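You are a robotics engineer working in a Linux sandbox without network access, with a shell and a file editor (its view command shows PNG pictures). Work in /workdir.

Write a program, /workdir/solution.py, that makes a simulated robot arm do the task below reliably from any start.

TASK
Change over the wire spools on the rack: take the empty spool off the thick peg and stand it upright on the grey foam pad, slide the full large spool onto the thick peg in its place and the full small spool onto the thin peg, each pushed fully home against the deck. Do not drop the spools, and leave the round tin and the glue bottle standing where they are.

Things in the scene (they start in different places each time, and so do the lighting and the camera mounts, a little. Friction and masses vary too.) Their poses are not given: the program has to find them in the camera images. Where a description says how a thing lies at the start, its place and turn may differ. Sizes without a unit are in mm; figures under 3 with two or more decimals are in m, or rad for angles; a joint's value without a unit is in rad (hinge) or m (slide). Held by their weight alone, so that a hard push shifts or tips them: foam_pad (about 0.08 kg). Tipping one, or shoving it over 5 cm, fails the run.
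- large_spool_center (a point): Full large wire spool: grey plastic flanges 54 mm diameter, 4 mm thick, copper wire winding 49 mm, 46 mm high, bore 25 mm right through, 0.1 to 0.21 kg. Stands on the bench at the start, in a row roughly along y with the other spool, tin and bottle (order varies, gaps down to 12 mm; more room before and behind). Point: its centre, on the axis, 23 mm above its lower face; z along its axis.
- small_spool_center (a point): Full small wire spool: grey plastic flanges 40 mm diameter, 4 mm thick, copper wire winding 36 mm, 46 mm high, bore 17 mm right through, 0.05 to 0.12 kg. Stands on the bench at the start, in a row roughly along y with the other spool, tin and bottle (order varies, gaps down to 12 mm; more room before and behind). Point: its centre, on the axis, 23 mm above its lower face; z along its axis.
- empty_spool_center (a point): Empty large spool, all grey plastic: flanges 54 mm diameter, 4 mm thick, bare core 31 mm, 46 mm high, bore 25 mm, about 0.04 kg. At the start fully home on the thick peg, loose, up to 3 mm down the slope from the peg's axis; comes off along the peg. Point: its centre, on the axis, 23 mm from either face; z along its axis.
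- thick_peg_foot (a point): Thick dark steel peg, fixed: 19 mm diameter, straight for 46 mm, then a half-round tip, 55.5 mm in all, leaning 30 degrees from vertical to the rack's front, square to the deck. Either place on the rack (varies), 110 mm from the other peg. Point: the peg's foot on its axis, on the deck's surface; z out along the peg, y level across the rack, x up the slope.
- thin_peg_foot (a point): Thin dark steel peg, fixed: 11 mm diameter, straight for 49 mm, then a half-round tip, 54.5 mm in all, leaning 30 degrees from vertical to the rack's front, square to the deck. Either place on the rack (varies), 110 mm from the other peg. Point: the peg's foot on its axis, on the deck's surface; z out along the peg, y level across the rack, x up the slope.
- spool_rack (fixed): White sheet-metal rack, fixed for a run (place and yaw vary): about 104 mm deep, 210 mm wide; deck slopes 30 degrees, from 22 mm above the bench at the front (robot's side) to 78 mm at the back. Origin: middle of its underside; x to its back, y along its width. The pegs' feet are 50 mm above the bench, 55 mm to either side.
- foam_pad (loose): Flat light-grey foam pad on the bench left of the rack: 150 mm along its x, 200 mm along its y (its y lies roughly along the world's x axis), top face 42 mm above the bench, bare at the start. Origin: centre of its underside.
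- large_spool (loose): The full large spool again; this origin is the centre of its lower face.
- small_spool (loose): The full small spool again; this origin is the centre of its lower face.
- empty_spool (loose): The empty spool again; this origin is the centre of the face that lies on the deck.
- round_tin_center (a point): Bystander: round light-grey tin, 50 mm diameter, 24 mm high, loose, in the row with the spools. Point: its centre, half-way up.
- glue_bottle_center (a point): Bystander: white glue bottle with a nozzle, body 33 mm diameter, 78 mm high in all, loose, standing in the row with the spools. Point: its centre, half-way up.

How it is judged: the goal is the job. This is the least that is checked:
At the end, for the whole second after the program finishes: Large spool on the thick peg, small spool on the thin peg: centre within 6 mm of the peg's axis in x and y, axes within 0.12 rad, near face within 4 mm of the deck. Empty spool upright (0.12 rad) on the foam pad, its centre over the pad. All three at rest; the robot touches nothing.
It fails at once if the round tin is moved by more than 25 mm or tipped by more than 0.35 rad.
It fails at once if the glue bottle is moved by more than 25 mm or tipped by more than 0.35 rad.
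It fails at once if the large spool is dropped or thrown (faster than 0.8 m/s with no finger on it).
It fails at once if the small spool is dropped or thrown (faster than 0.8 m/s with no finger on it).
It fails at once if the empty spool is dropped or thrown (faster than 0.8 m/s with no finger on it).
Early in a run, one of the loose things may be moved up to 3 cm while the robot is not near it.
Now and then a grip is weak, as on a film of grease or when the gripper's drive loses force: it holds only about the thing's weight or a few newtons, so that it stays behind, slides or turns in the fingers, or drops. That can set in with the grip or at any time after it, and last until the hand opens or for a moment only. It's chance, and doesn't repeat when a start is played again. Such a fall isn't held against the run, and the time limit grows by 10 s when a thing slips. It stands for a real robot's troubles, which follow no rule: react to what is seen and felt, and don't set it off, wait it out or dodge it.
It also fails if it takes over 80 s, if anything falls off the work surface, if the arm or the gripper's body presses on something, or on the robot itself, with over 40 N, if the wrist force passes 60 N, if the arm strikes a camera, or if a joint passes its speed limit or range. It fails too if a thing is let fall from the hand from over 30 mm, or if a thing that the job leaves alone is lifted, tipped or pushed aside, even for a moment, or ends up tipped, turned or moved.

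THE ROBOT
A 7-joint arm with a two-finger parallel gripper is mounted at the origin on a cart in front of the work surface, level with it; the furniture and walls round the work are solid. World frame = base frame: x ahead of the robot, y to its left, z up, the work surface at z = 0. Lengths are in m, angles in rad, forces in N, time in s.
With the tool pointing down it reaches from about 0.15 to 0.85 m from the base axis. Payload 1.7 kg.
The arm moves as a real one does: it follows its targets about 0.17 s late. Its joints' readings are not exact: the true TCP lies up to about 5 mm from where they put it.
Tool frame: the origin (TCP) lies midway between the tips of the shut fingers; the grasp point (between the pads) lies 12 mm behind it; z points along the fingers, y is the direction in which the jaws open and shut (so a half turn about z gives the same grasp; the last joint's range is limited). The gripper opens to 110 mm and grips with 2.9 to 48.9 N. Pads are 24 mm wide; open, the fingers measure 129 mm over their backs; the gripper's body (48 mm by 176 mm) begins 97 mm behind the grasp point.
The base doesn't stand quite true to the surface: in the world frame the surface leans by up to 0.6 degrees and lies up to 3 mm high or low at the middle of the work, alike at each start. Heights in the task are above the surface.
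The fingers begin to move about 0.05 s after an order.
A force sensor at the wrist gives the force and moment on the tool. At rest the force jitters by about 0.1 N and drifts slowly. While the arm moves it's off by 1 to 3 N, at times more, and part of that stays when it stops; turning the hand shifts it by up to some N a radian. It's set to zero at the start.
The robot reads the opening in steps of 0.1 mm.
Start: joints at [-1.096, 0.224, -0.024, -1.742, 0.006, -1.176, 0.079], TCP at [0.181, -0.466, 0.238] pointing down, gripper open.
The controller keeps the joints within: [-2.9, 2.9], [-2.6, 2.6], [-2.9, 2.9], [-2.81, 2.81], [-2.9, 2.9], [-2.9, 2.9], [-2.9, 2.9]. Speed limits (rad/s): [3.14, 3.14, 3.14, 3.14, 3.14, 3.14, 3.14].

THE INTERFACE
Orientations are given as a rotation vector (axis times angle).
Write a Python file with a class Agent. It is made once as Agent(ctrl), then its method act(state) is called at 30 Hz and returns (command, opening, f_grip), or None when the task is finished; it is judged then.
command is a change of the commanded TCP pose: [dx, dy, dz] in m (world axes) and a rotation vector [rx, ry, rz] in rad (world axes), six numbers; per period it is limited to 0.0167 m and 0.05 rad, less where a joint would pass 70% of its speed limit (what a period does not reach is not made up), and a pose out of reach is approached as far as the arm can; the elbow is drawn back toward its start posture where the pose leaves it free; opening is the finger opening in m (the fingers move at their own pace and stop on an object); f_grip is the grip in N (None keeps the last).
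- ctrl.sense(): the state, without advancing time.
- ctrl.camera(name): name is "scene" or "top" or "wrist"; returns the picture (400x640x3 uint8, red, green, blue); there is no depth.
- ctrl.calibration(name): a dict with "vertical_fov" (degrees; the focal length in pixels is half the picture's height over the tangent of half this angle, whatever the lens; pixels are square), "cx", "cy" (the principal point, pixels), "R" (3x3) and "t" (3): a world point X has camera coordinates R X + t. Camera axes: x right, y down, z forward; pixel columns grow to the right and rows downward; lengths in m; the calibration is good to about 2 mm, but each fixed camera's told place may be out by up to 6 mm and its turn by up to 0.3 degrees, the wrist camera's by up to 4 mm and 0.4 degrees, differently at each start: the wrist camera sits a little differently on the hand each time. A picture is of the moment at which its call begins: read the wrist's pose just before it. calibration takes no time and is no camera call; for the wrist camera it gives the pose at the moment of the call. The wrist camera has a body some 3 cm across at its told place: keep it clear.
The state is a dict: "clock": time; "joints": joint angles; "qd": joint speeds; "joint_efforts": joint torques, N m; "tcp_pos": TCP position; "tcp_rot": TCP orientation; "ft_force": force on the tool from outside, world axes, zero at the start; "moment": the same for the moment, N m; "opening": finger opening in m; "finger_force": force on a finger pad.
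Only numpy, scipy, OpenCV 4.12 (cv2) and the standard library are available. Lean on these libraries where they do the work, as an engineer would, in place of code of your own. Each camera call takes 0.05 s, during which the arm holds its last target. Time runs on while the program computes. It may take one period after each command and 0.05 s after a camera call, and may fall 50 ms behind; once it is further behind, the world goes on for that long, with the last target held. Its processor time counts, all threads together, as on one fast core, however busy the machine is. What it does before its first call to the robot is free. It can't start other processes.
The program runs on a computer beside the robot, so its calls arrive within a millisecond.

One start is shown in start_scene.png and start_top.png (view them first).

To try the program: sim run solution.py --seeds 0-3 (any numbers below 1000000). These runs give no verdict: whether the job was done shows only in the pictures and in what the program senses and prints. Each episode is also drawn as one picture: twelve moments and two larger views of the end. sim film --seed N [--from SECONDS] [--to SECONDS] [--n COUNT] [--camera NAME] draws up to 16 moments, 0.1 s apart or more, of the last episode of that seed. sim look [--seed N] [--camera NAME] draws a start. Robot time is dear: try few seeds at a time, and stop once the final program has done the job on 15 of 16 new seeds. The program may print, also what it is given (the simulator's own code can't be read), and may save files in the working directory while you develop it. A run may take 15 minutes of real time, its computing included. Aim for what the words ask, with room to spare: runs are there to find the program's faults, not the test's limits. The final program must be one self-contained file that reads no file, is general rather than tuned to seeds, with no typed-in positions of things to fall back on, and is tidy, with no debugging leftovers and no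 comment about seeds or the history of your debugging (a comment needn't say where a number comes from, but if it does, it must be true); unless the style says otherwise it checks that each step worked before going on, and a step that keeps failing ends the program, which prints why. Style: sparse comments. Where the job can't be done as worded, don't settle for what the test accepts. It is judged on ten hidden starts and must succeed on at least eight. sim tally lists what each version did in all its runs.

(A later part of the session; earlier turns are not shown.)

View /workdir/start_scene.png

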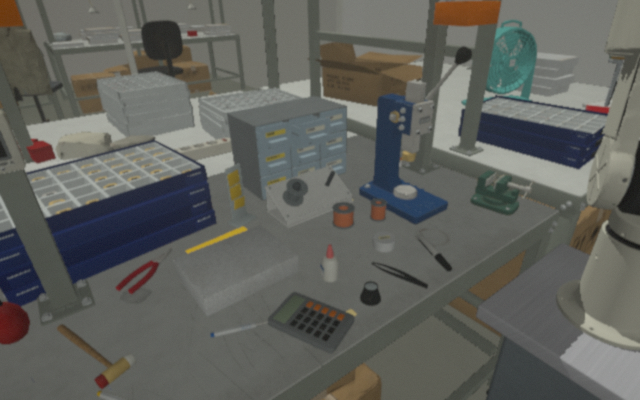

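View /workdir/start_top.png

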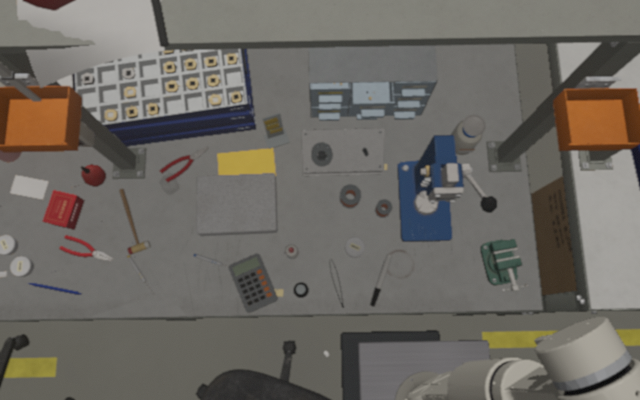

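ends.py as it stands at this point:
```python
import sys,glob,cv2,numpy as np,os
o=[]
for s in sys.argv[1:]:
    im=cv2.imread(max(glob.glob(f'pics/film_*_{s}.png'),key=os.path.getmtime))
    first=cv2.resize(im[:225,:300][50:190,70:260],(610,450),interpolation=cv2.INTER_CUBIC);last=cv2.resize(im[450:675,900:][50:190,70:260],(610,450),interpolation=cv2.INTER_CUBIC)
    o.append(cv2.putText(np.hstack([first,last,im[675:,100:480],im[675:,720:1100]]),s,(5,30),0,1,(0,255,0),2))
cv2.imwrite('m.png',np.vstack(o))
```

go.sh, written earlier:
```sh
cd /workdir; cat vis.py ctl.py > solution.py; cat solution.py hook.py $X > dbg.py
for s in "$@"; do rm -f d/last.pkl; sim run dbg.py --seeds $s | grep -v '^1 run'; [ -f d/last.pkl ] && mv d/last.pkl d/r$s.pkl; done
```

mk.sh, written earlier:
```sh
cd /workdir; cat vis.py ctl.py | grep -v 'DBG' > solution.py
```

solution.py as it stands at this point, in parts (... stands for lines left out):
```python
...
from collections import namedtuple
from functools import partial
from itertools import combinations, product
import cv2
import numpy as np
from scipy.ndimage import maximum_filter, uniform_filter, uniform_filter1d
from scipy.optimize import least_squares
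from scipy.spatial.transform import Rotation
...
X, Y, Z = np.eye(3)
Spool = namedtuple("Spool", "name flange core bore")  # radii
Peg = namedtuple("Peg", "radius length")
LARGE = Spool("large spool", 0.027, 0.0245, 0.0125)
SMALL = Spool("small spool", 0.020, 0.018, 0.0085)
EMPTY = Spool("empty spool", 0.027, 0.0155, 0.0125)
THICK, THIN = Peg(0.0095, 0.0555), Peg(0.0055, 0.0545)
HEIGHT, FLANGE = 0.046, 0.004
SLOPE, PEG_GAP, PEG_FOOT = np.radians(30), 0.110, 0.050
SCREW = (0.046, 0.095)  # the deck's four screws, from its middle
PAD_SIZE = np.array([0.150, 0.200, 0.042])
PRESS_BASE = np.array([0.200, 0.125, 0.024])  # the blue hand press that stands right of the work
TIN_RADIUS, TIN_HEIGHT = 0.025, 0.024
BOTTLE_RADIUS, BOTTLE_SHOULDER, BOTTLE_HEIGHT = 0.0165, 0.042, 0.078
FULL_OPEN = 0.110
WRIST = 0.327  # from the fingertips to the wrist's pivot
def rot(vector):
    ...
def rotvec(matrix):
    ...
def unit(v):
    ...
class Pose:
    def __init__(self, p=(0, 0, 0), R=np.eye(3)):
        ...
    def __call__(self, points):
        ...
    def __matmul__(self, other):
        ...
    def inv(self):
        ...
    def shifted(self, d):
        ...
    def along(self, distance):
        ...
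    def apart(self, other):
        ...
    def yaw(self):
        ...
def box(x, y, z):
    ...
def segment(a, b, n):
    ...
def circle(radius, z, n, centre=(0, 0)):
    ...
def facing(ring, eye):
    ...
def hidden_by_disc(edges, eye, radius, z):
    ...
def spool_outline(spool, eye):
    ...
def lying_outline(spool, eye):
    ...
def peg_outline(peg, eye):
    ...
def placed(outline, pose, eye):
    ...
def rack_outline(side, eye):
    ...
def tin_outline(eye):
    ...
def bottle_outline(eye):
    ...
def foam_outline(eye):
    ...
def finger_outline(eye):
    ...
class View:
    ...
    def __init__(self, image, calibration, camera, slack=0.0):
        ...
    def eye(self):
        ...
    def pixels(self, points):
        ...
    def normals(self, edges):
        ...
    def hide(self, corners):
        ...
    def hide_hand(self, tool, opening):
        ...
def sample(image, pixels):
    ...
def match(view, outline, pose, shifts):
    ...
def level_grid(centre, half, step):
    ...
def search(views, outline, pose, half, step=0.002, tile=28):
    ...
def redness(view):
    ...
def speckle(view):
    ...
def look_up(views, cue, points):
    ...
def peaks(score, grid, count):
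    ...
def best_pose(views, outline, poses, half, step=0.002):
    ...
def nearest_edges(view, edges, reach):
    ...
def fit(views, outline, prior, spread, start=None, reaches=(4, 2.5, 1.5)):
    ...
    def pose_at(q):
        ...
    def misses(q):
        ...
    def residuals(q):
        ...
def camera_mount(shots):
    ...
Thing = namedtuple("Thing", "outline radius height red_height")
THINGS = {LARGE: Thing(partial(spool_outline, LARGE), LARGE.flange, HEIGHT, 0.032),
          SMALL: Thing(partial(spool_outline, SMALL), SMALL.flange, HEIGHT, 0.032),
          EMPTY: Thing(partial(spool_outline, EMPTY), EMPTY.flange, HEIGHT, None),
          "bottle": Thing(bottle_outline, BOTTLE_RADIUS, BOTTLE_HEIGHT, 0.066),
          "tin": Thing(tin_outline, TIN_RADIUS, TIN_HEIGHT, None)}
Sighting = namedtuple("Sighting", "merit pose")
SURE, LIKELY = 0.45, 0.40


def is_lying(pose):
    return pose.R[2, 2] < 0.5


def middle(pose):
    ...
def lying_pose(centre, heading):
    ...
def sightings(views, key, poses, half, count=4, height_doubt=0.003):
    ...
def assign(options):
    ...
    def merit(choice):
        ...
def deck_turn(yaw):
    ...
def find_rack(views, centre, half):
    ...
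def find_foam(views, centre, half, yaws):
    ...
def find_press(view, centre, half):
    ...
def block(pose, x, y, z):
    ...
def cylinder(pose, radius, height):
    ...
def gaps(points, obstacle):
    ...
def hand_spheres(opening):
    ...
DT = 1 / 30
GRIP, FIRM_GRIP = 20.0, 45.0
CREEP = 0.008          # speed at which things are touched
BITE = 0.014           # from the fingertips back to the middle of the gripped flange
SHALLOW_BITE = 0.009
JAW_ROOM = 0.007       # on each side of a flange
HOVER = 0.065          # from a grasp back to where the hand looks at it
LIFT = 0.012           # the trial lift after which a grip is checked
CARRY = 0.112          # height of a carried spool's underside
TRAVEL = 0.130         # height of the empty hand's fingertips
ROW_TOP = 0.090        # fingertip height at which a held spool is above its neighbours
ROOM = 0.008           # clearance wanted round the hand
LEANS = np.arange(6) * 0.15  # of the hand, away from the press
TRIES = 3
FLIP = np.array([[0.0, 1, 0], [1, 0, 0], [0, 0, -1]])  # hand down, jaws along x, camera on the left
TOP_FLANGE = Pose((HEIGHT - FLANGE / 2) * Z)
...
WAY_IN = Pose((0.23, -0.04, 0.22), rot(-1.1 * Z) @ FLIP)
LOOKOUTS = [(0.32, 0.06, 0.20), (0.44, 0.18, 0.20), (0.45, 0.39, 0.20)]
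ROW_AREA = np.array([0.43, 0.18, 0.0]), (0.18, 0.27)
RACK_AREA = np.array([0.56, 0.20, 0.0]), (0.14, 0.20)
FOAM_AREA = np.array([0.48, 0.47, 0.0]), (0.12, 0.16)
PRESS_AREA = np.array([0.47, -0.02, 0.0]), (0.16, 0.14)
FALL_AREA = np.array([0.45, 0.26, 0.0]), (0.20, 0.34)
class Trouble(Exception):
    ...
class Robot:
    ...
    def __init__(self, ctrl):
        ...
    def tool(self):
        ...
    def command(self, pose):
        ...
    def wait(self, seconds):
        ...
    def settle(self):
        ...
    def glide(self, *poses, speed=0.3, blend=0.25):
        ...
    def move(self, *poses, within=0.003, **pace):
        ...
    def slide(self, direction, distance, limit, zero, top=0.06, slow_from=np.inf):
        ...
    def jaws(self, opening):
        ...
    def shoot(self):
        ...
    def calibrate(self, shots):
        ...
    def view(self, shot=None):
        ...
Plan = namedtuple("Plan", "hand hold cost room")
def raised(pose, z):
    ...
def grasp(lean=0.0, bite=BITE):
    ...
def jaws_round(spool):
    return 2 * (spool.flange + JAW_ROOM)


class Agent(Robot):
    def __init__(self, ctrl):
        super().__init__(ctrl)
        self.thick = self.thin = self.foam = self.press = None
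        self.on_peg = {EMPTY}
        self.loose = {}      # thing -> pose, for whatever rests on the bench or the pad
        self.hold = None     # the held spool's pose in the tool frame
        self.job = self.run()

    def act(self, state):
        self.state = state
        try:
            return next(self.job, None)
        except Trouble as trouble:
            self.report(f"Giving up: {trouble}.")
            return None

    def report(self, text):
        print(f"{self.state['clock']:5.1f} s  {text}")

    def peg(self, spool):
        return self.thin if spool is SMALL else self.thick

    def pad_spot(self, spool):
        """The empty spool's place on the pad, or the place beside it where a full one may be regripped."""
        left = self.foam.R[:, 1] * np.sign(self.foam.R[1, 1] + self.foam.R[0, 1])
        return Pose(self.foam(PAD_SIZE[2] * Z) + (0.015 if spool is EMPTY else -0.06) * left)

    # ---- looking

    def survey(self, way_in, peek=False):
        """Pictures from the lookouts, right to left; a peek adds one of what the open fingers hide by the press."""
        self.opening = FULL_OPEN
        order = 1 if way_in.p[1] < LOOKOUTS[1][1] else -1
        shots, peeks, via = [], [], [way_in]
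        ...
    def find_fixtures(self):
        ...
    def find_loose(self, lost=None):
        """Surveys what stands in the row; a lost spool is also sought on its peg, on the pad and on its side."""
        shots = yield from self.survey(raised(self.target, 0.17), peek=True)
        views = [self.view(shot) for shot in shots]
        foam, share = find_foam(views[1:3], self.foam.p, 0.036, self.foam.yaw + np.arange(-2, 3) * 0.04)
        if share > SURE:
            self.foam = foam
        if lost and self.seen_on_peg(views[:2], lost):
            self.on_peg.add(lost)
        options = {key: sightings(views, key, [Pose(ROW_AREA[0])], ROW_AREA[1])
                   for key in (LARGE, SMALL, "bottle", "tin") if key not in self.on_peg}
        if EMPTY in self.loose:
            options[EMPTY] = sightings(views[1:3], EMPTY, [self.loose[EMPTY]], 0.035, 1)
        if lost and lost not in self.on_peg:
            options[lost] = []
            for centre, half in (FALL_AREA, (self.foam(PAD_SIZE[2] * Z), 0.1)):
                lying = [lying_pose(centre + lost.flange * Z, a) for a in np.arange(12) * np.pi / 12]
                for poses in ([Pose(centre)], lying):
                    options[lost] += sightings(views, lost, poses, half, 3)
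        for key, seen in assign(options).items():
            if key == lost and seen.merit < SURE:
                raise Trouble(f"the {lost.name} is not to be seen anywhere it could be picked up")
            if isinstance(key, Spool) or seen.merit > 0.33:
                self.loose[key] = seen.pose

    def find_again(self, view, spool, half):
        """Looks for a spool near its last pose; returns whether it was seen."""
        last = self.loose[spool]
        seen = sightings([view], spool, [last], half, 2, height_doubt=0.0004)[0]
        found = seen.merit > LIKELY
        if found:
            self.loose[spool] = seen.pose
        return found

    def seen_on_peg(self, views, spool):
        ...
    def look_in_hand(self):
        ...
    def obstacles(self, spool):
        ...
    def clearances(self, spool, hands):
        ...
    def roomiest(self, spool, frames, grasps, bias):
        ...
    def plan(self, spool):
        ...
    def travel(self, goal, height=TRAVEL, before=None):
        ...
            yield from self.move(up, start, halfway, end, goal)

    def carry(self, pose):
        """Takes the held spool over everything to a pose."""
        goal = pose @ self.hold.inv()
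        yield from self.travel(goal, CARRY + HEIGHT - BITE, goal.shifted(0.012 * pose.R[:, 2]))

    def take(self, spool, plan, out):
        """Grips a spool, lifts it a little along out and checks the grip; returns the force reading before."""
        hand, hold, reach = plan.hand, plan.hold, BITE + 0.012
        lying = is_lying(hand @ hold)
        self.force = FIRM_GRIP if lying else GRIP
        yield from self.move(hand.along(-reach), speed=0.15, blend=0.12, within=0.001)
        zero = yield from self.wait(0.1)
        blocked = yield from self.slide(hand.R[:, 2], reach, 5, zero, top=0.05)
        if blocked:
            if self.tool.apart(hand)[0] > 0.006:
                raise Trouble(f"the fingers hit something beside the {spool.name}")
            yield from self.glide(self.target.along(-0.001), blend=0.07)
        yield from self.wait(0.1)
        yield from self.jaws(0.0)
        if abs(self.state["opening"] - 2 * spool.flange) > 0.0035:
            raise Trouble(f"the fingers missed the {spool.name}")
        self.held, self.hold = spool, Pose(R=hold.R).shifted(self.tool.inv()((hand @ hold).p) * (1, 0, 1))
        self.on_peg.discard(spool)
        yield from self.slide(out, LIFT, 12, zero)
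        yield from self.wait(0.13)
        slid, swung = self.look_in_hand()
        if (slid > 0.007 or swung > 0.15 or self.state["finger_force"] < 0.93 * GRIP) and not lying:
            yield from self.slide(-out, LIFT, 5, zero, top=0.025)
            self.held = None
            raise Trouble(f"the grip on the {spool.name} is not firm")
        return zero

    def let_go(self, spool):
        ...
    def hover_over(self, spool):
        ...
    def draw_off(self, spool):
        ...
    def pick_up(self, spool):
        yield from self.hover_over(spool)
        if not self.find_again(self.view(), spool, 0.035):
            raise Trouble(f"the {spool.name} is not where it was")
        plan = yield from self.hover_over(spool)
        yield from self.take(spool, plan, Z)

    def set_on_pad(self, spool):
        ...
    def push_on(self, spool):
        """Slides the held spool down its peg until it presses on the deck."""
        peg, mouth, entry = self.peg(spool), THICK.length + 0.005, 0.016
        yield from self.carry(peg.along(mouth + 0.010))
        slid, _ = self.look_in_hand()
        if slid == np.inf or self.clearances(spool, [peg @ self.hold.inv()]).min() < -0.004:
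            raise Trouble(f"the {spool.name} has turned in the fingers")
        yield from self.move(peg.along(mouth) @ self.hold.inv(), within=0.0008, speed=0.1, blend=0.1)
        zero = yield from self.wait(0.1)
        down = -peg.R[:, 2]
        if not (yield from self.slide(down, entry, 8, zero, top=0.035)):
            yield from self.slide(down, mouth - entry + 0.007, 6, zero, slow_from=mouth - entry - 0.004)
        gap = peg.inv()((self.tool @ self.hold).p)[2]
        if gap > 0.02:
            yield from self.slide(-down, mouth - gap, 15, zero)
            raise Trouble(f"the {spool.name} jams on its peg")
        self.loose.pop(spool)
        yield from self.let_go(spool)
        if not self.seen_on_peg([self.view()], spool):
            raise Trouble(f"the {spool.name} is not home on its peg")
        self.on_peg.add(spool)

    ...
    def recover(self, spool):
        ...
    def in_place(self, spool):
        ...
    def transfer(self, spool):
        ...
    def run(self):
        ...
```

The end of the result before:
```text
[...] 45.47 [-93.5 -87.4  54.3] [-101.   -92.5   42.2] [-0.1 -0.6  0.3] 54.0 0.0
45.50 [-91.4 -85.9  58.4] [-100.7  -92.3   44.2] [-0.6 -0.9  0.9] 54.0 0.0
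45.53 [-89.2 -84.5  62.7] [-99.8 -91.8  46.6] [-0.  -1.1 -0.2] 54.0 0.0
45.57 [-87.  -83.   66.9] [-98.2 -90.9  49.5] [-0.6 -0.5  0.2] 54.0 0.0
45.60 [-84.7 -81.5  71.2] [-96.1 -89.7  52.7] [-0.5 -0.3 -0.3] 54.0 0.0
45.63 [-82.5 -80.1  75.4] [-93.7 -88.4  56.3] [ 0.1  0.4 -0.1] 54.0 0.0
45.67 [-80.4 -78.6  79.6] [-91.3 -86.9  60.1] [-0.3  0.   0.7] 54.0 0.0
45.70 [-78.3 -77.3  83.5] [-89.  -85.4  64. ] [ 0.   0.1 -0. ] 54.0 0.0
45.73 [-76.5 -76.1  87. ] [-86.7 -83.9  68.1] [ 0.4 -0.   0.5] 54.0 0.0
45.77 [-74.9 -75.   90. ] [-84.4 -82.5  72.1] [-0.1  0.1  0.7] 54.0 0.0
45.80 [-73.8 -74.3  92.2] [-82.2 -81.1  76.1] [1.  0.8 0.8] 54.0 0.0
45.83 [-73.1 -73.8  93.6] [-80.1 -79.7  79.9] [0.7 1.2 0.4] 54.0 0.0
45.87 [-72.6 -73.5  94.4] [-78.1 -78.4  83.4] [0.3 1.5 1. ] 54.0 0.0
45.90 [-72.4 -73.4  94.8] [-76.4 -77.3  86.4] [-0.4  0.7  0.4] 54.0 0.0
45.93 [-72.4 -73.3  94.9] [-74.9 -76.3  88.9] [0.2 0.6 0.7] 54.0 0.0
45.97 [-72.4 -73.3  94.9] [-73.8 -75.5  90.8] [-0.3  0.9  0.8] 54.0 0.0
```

```bash
cd /workdir && cat > t255.py <<'E'
import pickle,sys,numpy as np
import solution as S
from solution import *
np.set_printoptions(precision=4,suppress=True)
sh,log,mount,_=pickle.load(open('d/r255.pkl','rb'))
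mount=Pose(*mount)
def view(s):
    v=View(s[1],s[2],mount@Pose(s[3],s[4]).inv(),0.002); v.hide_hand(Pose(s[3],s[4]),s[5]); return v
at=lambda t:min(sh,key=lambda s:abs(s[0]-t))
g=at(44.2); tool=Pose(g[3],g[4]); print(tool.p)
def nofoot(eye):
    e=spool_outline(SMALL,eye); return e[e[:,2]>0.001]
for t in (41.5,46.5,47.3):
    v=view(at(t)); c=tool(-0.009*Z); c[2]=0
    s=sightings([v],SMALL,[Pose(c)],0.035,2,0.0004); print(t,[(round(x.merit,2),x.pose.p) for x in s])
    p=s[0].pose
    print('  share',fit([v],THINGS[SMALL].outline,p,[.004,.004,.0004,0,0,0])[1], fit([v],nofoot,p,[.004,.004,.0004,0,0,0])[1])
    im=cv2.resize(at(t)[1][:,:,::-1],None,fx=4,fy=4,interpolation=cv2.INTER_CUBIC)
    px=v.pixels(placed(THINGS[SMALL].outline,p,v.eye)[:,:3])
    for q in px: cv2.circle(im,tuple(int(x) for x in q*4+1.5),1,(0,255,0),-1)
    c0=(px.mean(0)*4).astype(int); ims=globals().setdefault('ims',[]); ims.append(im[c0[1]-200:c0[1]+200,c0[0]-200:c0[0]+200])
for t in (44.2,50.7):
    g=at(t); v=view(g); tool=Pose(g[3],g[4])
    for o in (THINGS[SMALL].outline,nofoot):
        q,s=fit([v],o,p.along(0.0105),[.003,.003,.002,0.03,0.03,0]); print(t,s,q.p-p.p)
    im=cv2.resize(g[1][:,:,::-1],None,fx=4,fy=4,interpolation=cv2.INTER_CUBIC)
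    px=v.pixels(placed(THINGS[SMALL].outline,q,v.eye)[:,:3])
    for q in px: cv2.circle(im,tuple(int(x) for x in q*4+1.5),1,(0,255,0),-1)
    c0=(px.mean(0)*4).astype(int); ims.append(im[c0[1]-200:c0[1]+200,c0[0]-200:c0[0]+200])
cv2.imwrite('m.png',np.hstack(ims))
E
python3 t255.py
```

View /workdir/m.png

```text
[0.4588 0.0158 0.0432]
41.5 [(np.float64(0.43), array([ 0.4574,  0.0204, -0.0002])), (np.float64(0.23), array([ 0.4586,  0.0323, -0.    ]))]
  share 0.5774647887323944 0.6333333333333333
46.5 [(np.float64(0.43), array([ 0.4575,  0.0196, -0.0001])), (np.float64(0.24), array([ 0.4585,  0.0323, -0.    ]))]
  share 0.5774647887323944 0.6333333333333333
47.3 [(np.float64(0.41), array([ 0.4578,  0.0199, -0.0001])), (np.float64(0.26), array([ 0.457 ,  0.0325, -0.    ]))]
  share 0.5633802816901409 0.65
44.2 0.44642857142857145 [-0.001  -0.0006  0.0102]
44.2 0.5555555555555556 [-0.001  -0.0006  0.0102]
50.7 0.42857142857142855 [-0.0011 -0.0009  0.01  ]
50.7 0.5333333333333333 [-0.0011 -0.0009  0.0099]
```

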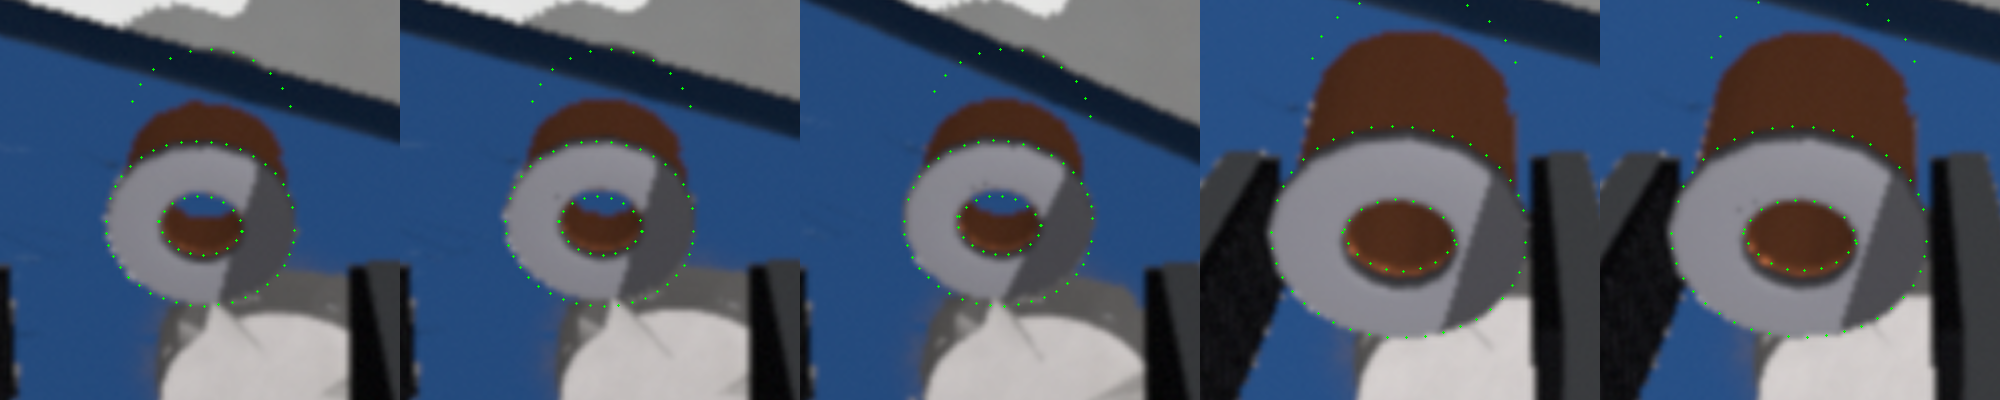

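```bash
cd /workdir && cat >> t255.py <<'E'
ims=[]
for t in (44.2,50.7):
  for o in (THINGS[SMALL].outline,nofoot):
    g=at(t); v=view(g); tool=Pose(g[3],g[4]); v.camera=mount
    last=tool.inv()@p.along(0.0102); 
    yaw=np.arctan2(tool.R[1,1],tool.R[0,1]); last=tool.inv()@Pose(p.along(0.0102).p,rot(yaw*Z))
    pose, share = fit([v], o, last, [0.003, 0.001, 0.002, 0, 0.03, 0])
    shifts = box(np.arange(-0.012, 0.0121, 0.001), (0,), np.arange(-0.008, BITE + 0.003, 0.002))
    guesses = []
    for swing, roll in product(np.arange(-0.9, 0.91, 0.1), (-0.15, 0, 0.15)):
        guess = last @ TOP_FLANGE @ Pose(R=rot(swing * X + roll * Y)) @ TOP_FLANGE.inv()
        score = match(v, o, guess, shifts)[:, 0]
        guesses.append((score.max(), guess.shifted(shifts[score.argmax()]),swing,roll))
    guesses.sort(key=lambda g: -g[0])
    print(t,'narrow',share,match(v,o,pose,np.zeros((1,3))))
    for sc,gu,sw,ro in guesses[:3]:
        f,s=fit([v], o, gu, [0.003, 0.002, 0.003, 0.05, 0.05, 0]); print('  ',round(sc,2),round(sw,2),ro,round(s,2),(f@TOP_FLANGE).p-(last@TOP_FLANGE).p,(f@TOP_FLANGE).apart(last@TOP_FLANGE))
    f=guesses[0][1]
    im=cv2.resize(g[1][:,:,::-1],None,fx=4,fy=4,interpolation=cv2.INTER_CUBIC)
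    px=v.pixels(placed(o,f,v.eye)[:,:3])
    for q in px: cv2.circle(im,tuple(int(x) for x in q*4+1.5),2,(0,255,0),-1)
    c0=(px.mean(0)*4).astype(int); ims.append(im[c0[1]-200:c0[1]+200,c0[0]-200:c0[0]+200])
cv2.imwrite('m.png',np.hstack(ims))
E
python3 t255.py | tail -16; grep -n "DBG" ctl.py
```

View /workdir/m.png

```text
44.2 narrow 0.43636363636363634 [[0.5654 0.8306]]
   0.64 -0.1 0 0.57 [-0.0047 -0.0012  0.0101] (np.float64(0.01120636073381455), np.float64(0.08280648505322864))
   0.6 -0.0 0 0.55 [-0.006  -0.0014  0.0115] (np.float64(0.012998110506778834), np.float64(0.04077643819599213))
   0.6 -0.0 0.15 0.56 [-0.0048 -0.0016  0.0087] (np.float64(0.010086256659526746), np.float64(0.07501427825312612))
44.2 narrow 0.5333333333333333 [[0.6397 0.8024]]
   0.66 -0.0 0 0.64 [-0.0028 -0.0011  0.004 ] (np.float64(0.005031313684176054), np.float64(0.040626493541950574))
   0.64 -0.1 0 0.64 [-0.0045 -0.0013  0.008 ] (np.float64(0.009299386892659918), np.float64(0.006971636999374621))
   0.64 -0.0 0.15 0.67 [-0.0027 -0.0009  0.0037] (np.float64(0.004672452423496989), np.float64(0.07316126519934554))
50.7 narrow 0.41818181818181815 [[0.5697 0.8325]]
   0.65 -0.1 0 0.6 [-0.0062 -0.0015  0.0119] (np.float64(0.01349828689035926), np.float64(0.05337635053228114))
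   0.61 -0.0 0 0.63 [-0.0057 -0.0015  0.0105] (np.float64(0.012090755073618278), np.float64(0.0340789351068588))
   0.6 -0.0 0.15 0.54 [-0.0043 -0.0008  0.0078] (np.float64(0.008922365588608098), np.float64(0.09920044090195304))
50.7 narrow 0.5111111111111111 [[0.6437 0.8046]]
   0.67 -0.0 0 0.64 [-0.0035 -0.0011  0.0053] (np.float64(0.006422801550273434), np.float64(0.031141025396951027))
   0.65 -0.1 0 0.64 [-0.0052 -0.0014  0.0094] (np.float64(0.010827686473862133), np.float64(0.02002354542982158))
   0.64 0.1 0 0.69 [-0.0013 -0.0006 -0.    ] (np.float64(0.0014313318135947977), np.float64(0.0885854006205108))
225:        self.report(f"DBG foam {self.foam.p} {share:.2f}")
231:        self.report(f"DBG press {self.press.p} {self.press.yaw:.3f} {share:.2f}")
244:        self.report(f"DBG rack {self.thick.p} {self.thick.yaw:.3f} {side} {share:.2f}")
268:            self.report(f"DBG {getattr(key, 'name', key)} {seen.pose.p} {is_lying(seen.pose)} {[round(float(o.merit),2) for o in options[key]]}")
278:        self.report(f"DBG again {spool.name} {1000*(seen.pose.p-last.p)} {seen.merit:.2f}")
289:        self.report(f"DBG on peg {1000*np.array([x,y,z])} {share:.2f}")
308:        self.report(f"DBG in hand {1000*(pose.p-last.p)} {rotvec(pose.R@last.R.T)} {share:.2f} opening {self.state['opening']:.4f} {self.state['finger_force']:.1f}")
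354:        self.report(f"DBG plan {spool.name} x {hands[best].R[:,0]} z {hands[best].R[:,2]} {1000*room[best].min():.1f} #{room[best].argmin()}")
468:        self.report(f"DBG down {1000*((self.tool@self.hold).p-spot.p)}")
486:        self.report(f"DBG home {1000*peg.inv()((self.tool@self.hold).p)}")
```

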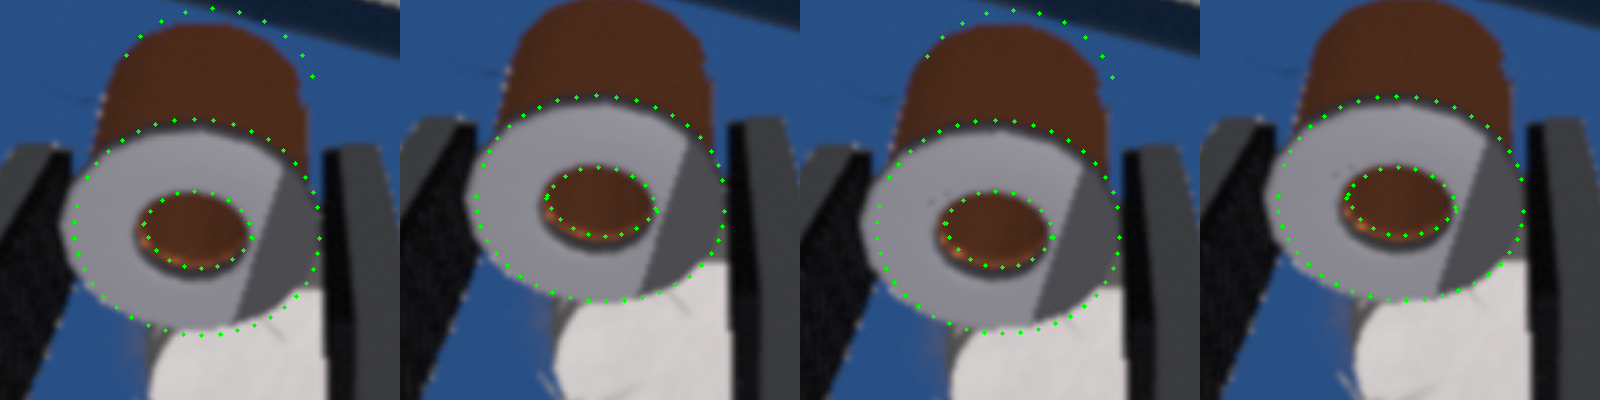

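```bash
cd /workdir && python3 - <<'E'
s=open('ctl.py').read()
def rep(a,b):
    global s
    assert s.count(a)==1,a
    s=s.replace(a,b)
rep('''    # ---- looking
''','''    def foot_hidden(self, spool):
        """Whether a loose spool stands within the press's base."""
        offset = self.press.inv()(self.loose[spool].p)
        return np.all(np.abs(offset[:2]) < PRESS_BASE[:2] / 2 + spool.flange / 2)

    # ---- looking
''')
rep("found = seen.merit > LIKELY","found = seen.merit > (FAINT if self.foot_hidden(spool) else LIKELY)")
rep("seen.merit > 0.33","seen.merit > FAINT")
rep("def take(self, spool, plan, out):","def take(self, spool, plan, out, lift=LIFT):")
rep("self.slide(out, LIFT, 12, zero)","self.slide(out, lift, 12, zero)")
rep("self.slide(-out, LIFT, 5, zero, top=0.025)","self.slide(-out, lift, 5, zero, top=0.025)")
rep("yield from self.take(spool, plan, Z)","yield from self.take(spool, plan, Z, PRESS_BASE[2] + FLANGE if self.foot_hidden(spool) else LIFT)")
open('ctl.py','w').write(s)
v=open('vis.py').read()
assert "SURE, LIKELY = 0.45, 0.40" in v
open('vis.py','w').write(v.replace("SURE, LIKELY = 0.45, 0.40","SURE, LIKELY, FAINT = 0.45, 0.40, 0.33"))
E
bash mk.sh; awk 'length>120' solution.py; python3 -m pyflakes solution.py; bash go.sh 255
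```

```text
seed 255: ran (52.13 s, 2.76 s of it while the program computed)
  peaks (forces smoothed over 0.04 s; joint_speed as a share of its limit): {'wrist_N': 12.92, 'joint_speed': 0.58}
  printed:
      7.1 s  DBG foam [ 0.5    0.491 -0.001] 0.80
      7.1 s  DBG press [ 0.496 -0.024  0.   ] -0.000 0.80
      7.1 s  DBG plan empty spool x [-0.158  0.987  0.   ] z [ 0.494  0.079 -0.866] 16.5 #10
     11.8 s  DBG rack [0.55  0.124 0.047] 0.159 1 0.74
     11.8 s  DBG plan empty spool x [-0.158  0.987  0.   ] z [ 0.494  0.079 -0.866] 16.5 #10
     15.1 s  DBG in hand [-0.213  0.047 -0.326] [ 0.    -0.004  0.   ] 0.89 opening 0.0524 20.0
     19.2 s  DBG in hand [ 0.178  0.007 -0.125] [0.    0.003 0.   ] 0.96 opening 0.0524 20.0
     20.6 s  DBG down [ 0.148  0.103 -1.114]
     21.8 s  DBG again empty spool [ 0.323  0.632 -0.159] 0.70
     21.8 s  The empty spool is in place.
     26.2 s  DBG large spool [0.406 0.266 0.002] False [0.62, 0.29, 0.26, 0.26]
     26.2 s  DBG small spool [0.457 0.021 0.001] False [0.55, 0.33, 0.31, 0.27]
     26.2 s  DBG bottle [0.422 0.195 0.003] False [0.65, 0.25, 0.23, 0.22]
     26.2 s  DBG tin [0.41  0.353 0.002] False [0.66, 0.47, 0.39, 0.31]
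     26.2 s  DBG empty spool [0.499 0.505 0.043] False [0.67]
     26.2 s  DBG plan large spool x [0. 1. 0.] z [ 0.  0. -1.] 16.1 #26
     26.2 s  DBG plan small spool x [-0.282  0.913 -0.296] z [ 0.087 -0.282 -0.955] 7.7 #3
     26.2 s  DBG plan large spool x [0. 1. 0.] z [ 0.  0. -1.] 16.1 #26
     29.4 s  DBG again large spool [-0.051 -0.01  -0.455] 0.66
     29.4 s  DBG plan large spool x [0. 1. 0.] z [ 0.  0. -1.] 16.1 #26
     32.2 s  DBG in hand [ 0.318  0.221 -1.759] [ 0.    -0.003  0.   ] 0.65 opening 0.0524 20.0
     34.5 s  DBG in hand [-0.804 -0.247  4.87 ] [0.    0.003 0.   ] 0.84 opening 0.0524 20.0
     37.9 s  DBG home [ 0.469 -0.458 -0.28 ]
     39.2 s  DBG on peg [-1.634 -0.528 -0.364] 0.91
     39.2 s  The large spool is in place.
     39.2 s  DBG plan small spool x [-0.282  0.913 -0.296] z [ 0.087 -0.282 -0.955] 7.7 #3
     41.3 s  DBG again small spool [ 0.205 -0.919 -0.078] 0.44
     41.3 s  DBG plan small spool x [-0.282  0.913 -0.296] z [ 0.087 -0.282 -0.955] 7.1 #6
     44.3 s  DBG in hand [ 0.929 -0.477  3.195] [0.    0.055 0.   ] 0.71 opening 0.0399 20.0
     46.2 s  DBG in hand [-0.077  0.183 -0.43 ] [ 0.    -0.009  0.   ] 0.67 opening 0.0399 20.0
     49.5 s  DBG home [ 0.237 -0.249 -5.139]
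     50.8 s  DBG on peg [-1.388 -1.7   -0.633] 0.86
     50.8 s  The small spool is in place.
seed 255 drawn, picture: /workdir/pics/film_38_255.png
```

```bash
cd /workdir && sed -i 's/mouth - entry + 0.007, 6/mouth - entry + 0.011, 6/' ctl.py && bash mk.sh && grep -n "entry + 0.011" solution.py && sim run solution.py --seeds 300-303 && python3 ends.py 300 301 302 303
```

View /workdir/m.png

```text
991:            yield from self.slide(down, mouth - entry + 0.011, 6, zero, slow_from=mouth - entry - 0.004)
seed 300: ran (54.03 s, 3.1 s of it while the program computed)
  peaks (forces smoothed over 0.04 s; joint_speed as a share of its limit): {'wrist_N': 12.98, 'joint_speed': 0.43}
  printed:
     22.1 s  The empty spool is in place.
     39.6 s  The small spool is in place.
     52.7 s  The large spool is in place.
seed 301: ran (53.05 s, 2.82 s of it while the program computed)
  peaks (forces smoothed over 0.04 s; joint_speed as a share of its limit): {'wrist_N': 12.94, 'joint_speed': 0.44}
  printed:
     21.9 s  The empty spool is in place.
     39.6 s  The small spool is in place.
     51.7 s  The large spool is in place.
seed 302: ran (53.03 s, 3.33 s of it while the program computed)
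  peaks (forces smoothed over 0.04 s; joint_speed as a share of its limit): {'wrist_N': 16.77, 'joint_speed': 0.44}
  printed:
     21.4 s  The empty spool is in place.
     39.0 s  The large spool is in place.
     51.7 s  The small spool is in place.
seed 303: ran (51.81 s, 2.77 s of it while the program computed)
  peaks (forces smoothed over 0.04 s; joint_speed as a share of its limit): {'wrist_N': 18.8, 'joint_speed': 0.53}
  printed:
     21.4 s  The empty spool is in place.
     38.3 s  The large spool is in place.
     50.5 s  The small spool is in place.
seed 300 drawn, picture: /workdir/pics/film_42_300.png
seed 301 drawn, picture: /workdir/pics/film_42_301.png
seed 302 drawn, picture: /workdir/pics/film_42_302.png
seed 303 drawn, picture: /workdir/pics/film_42_303.png
4 run
```

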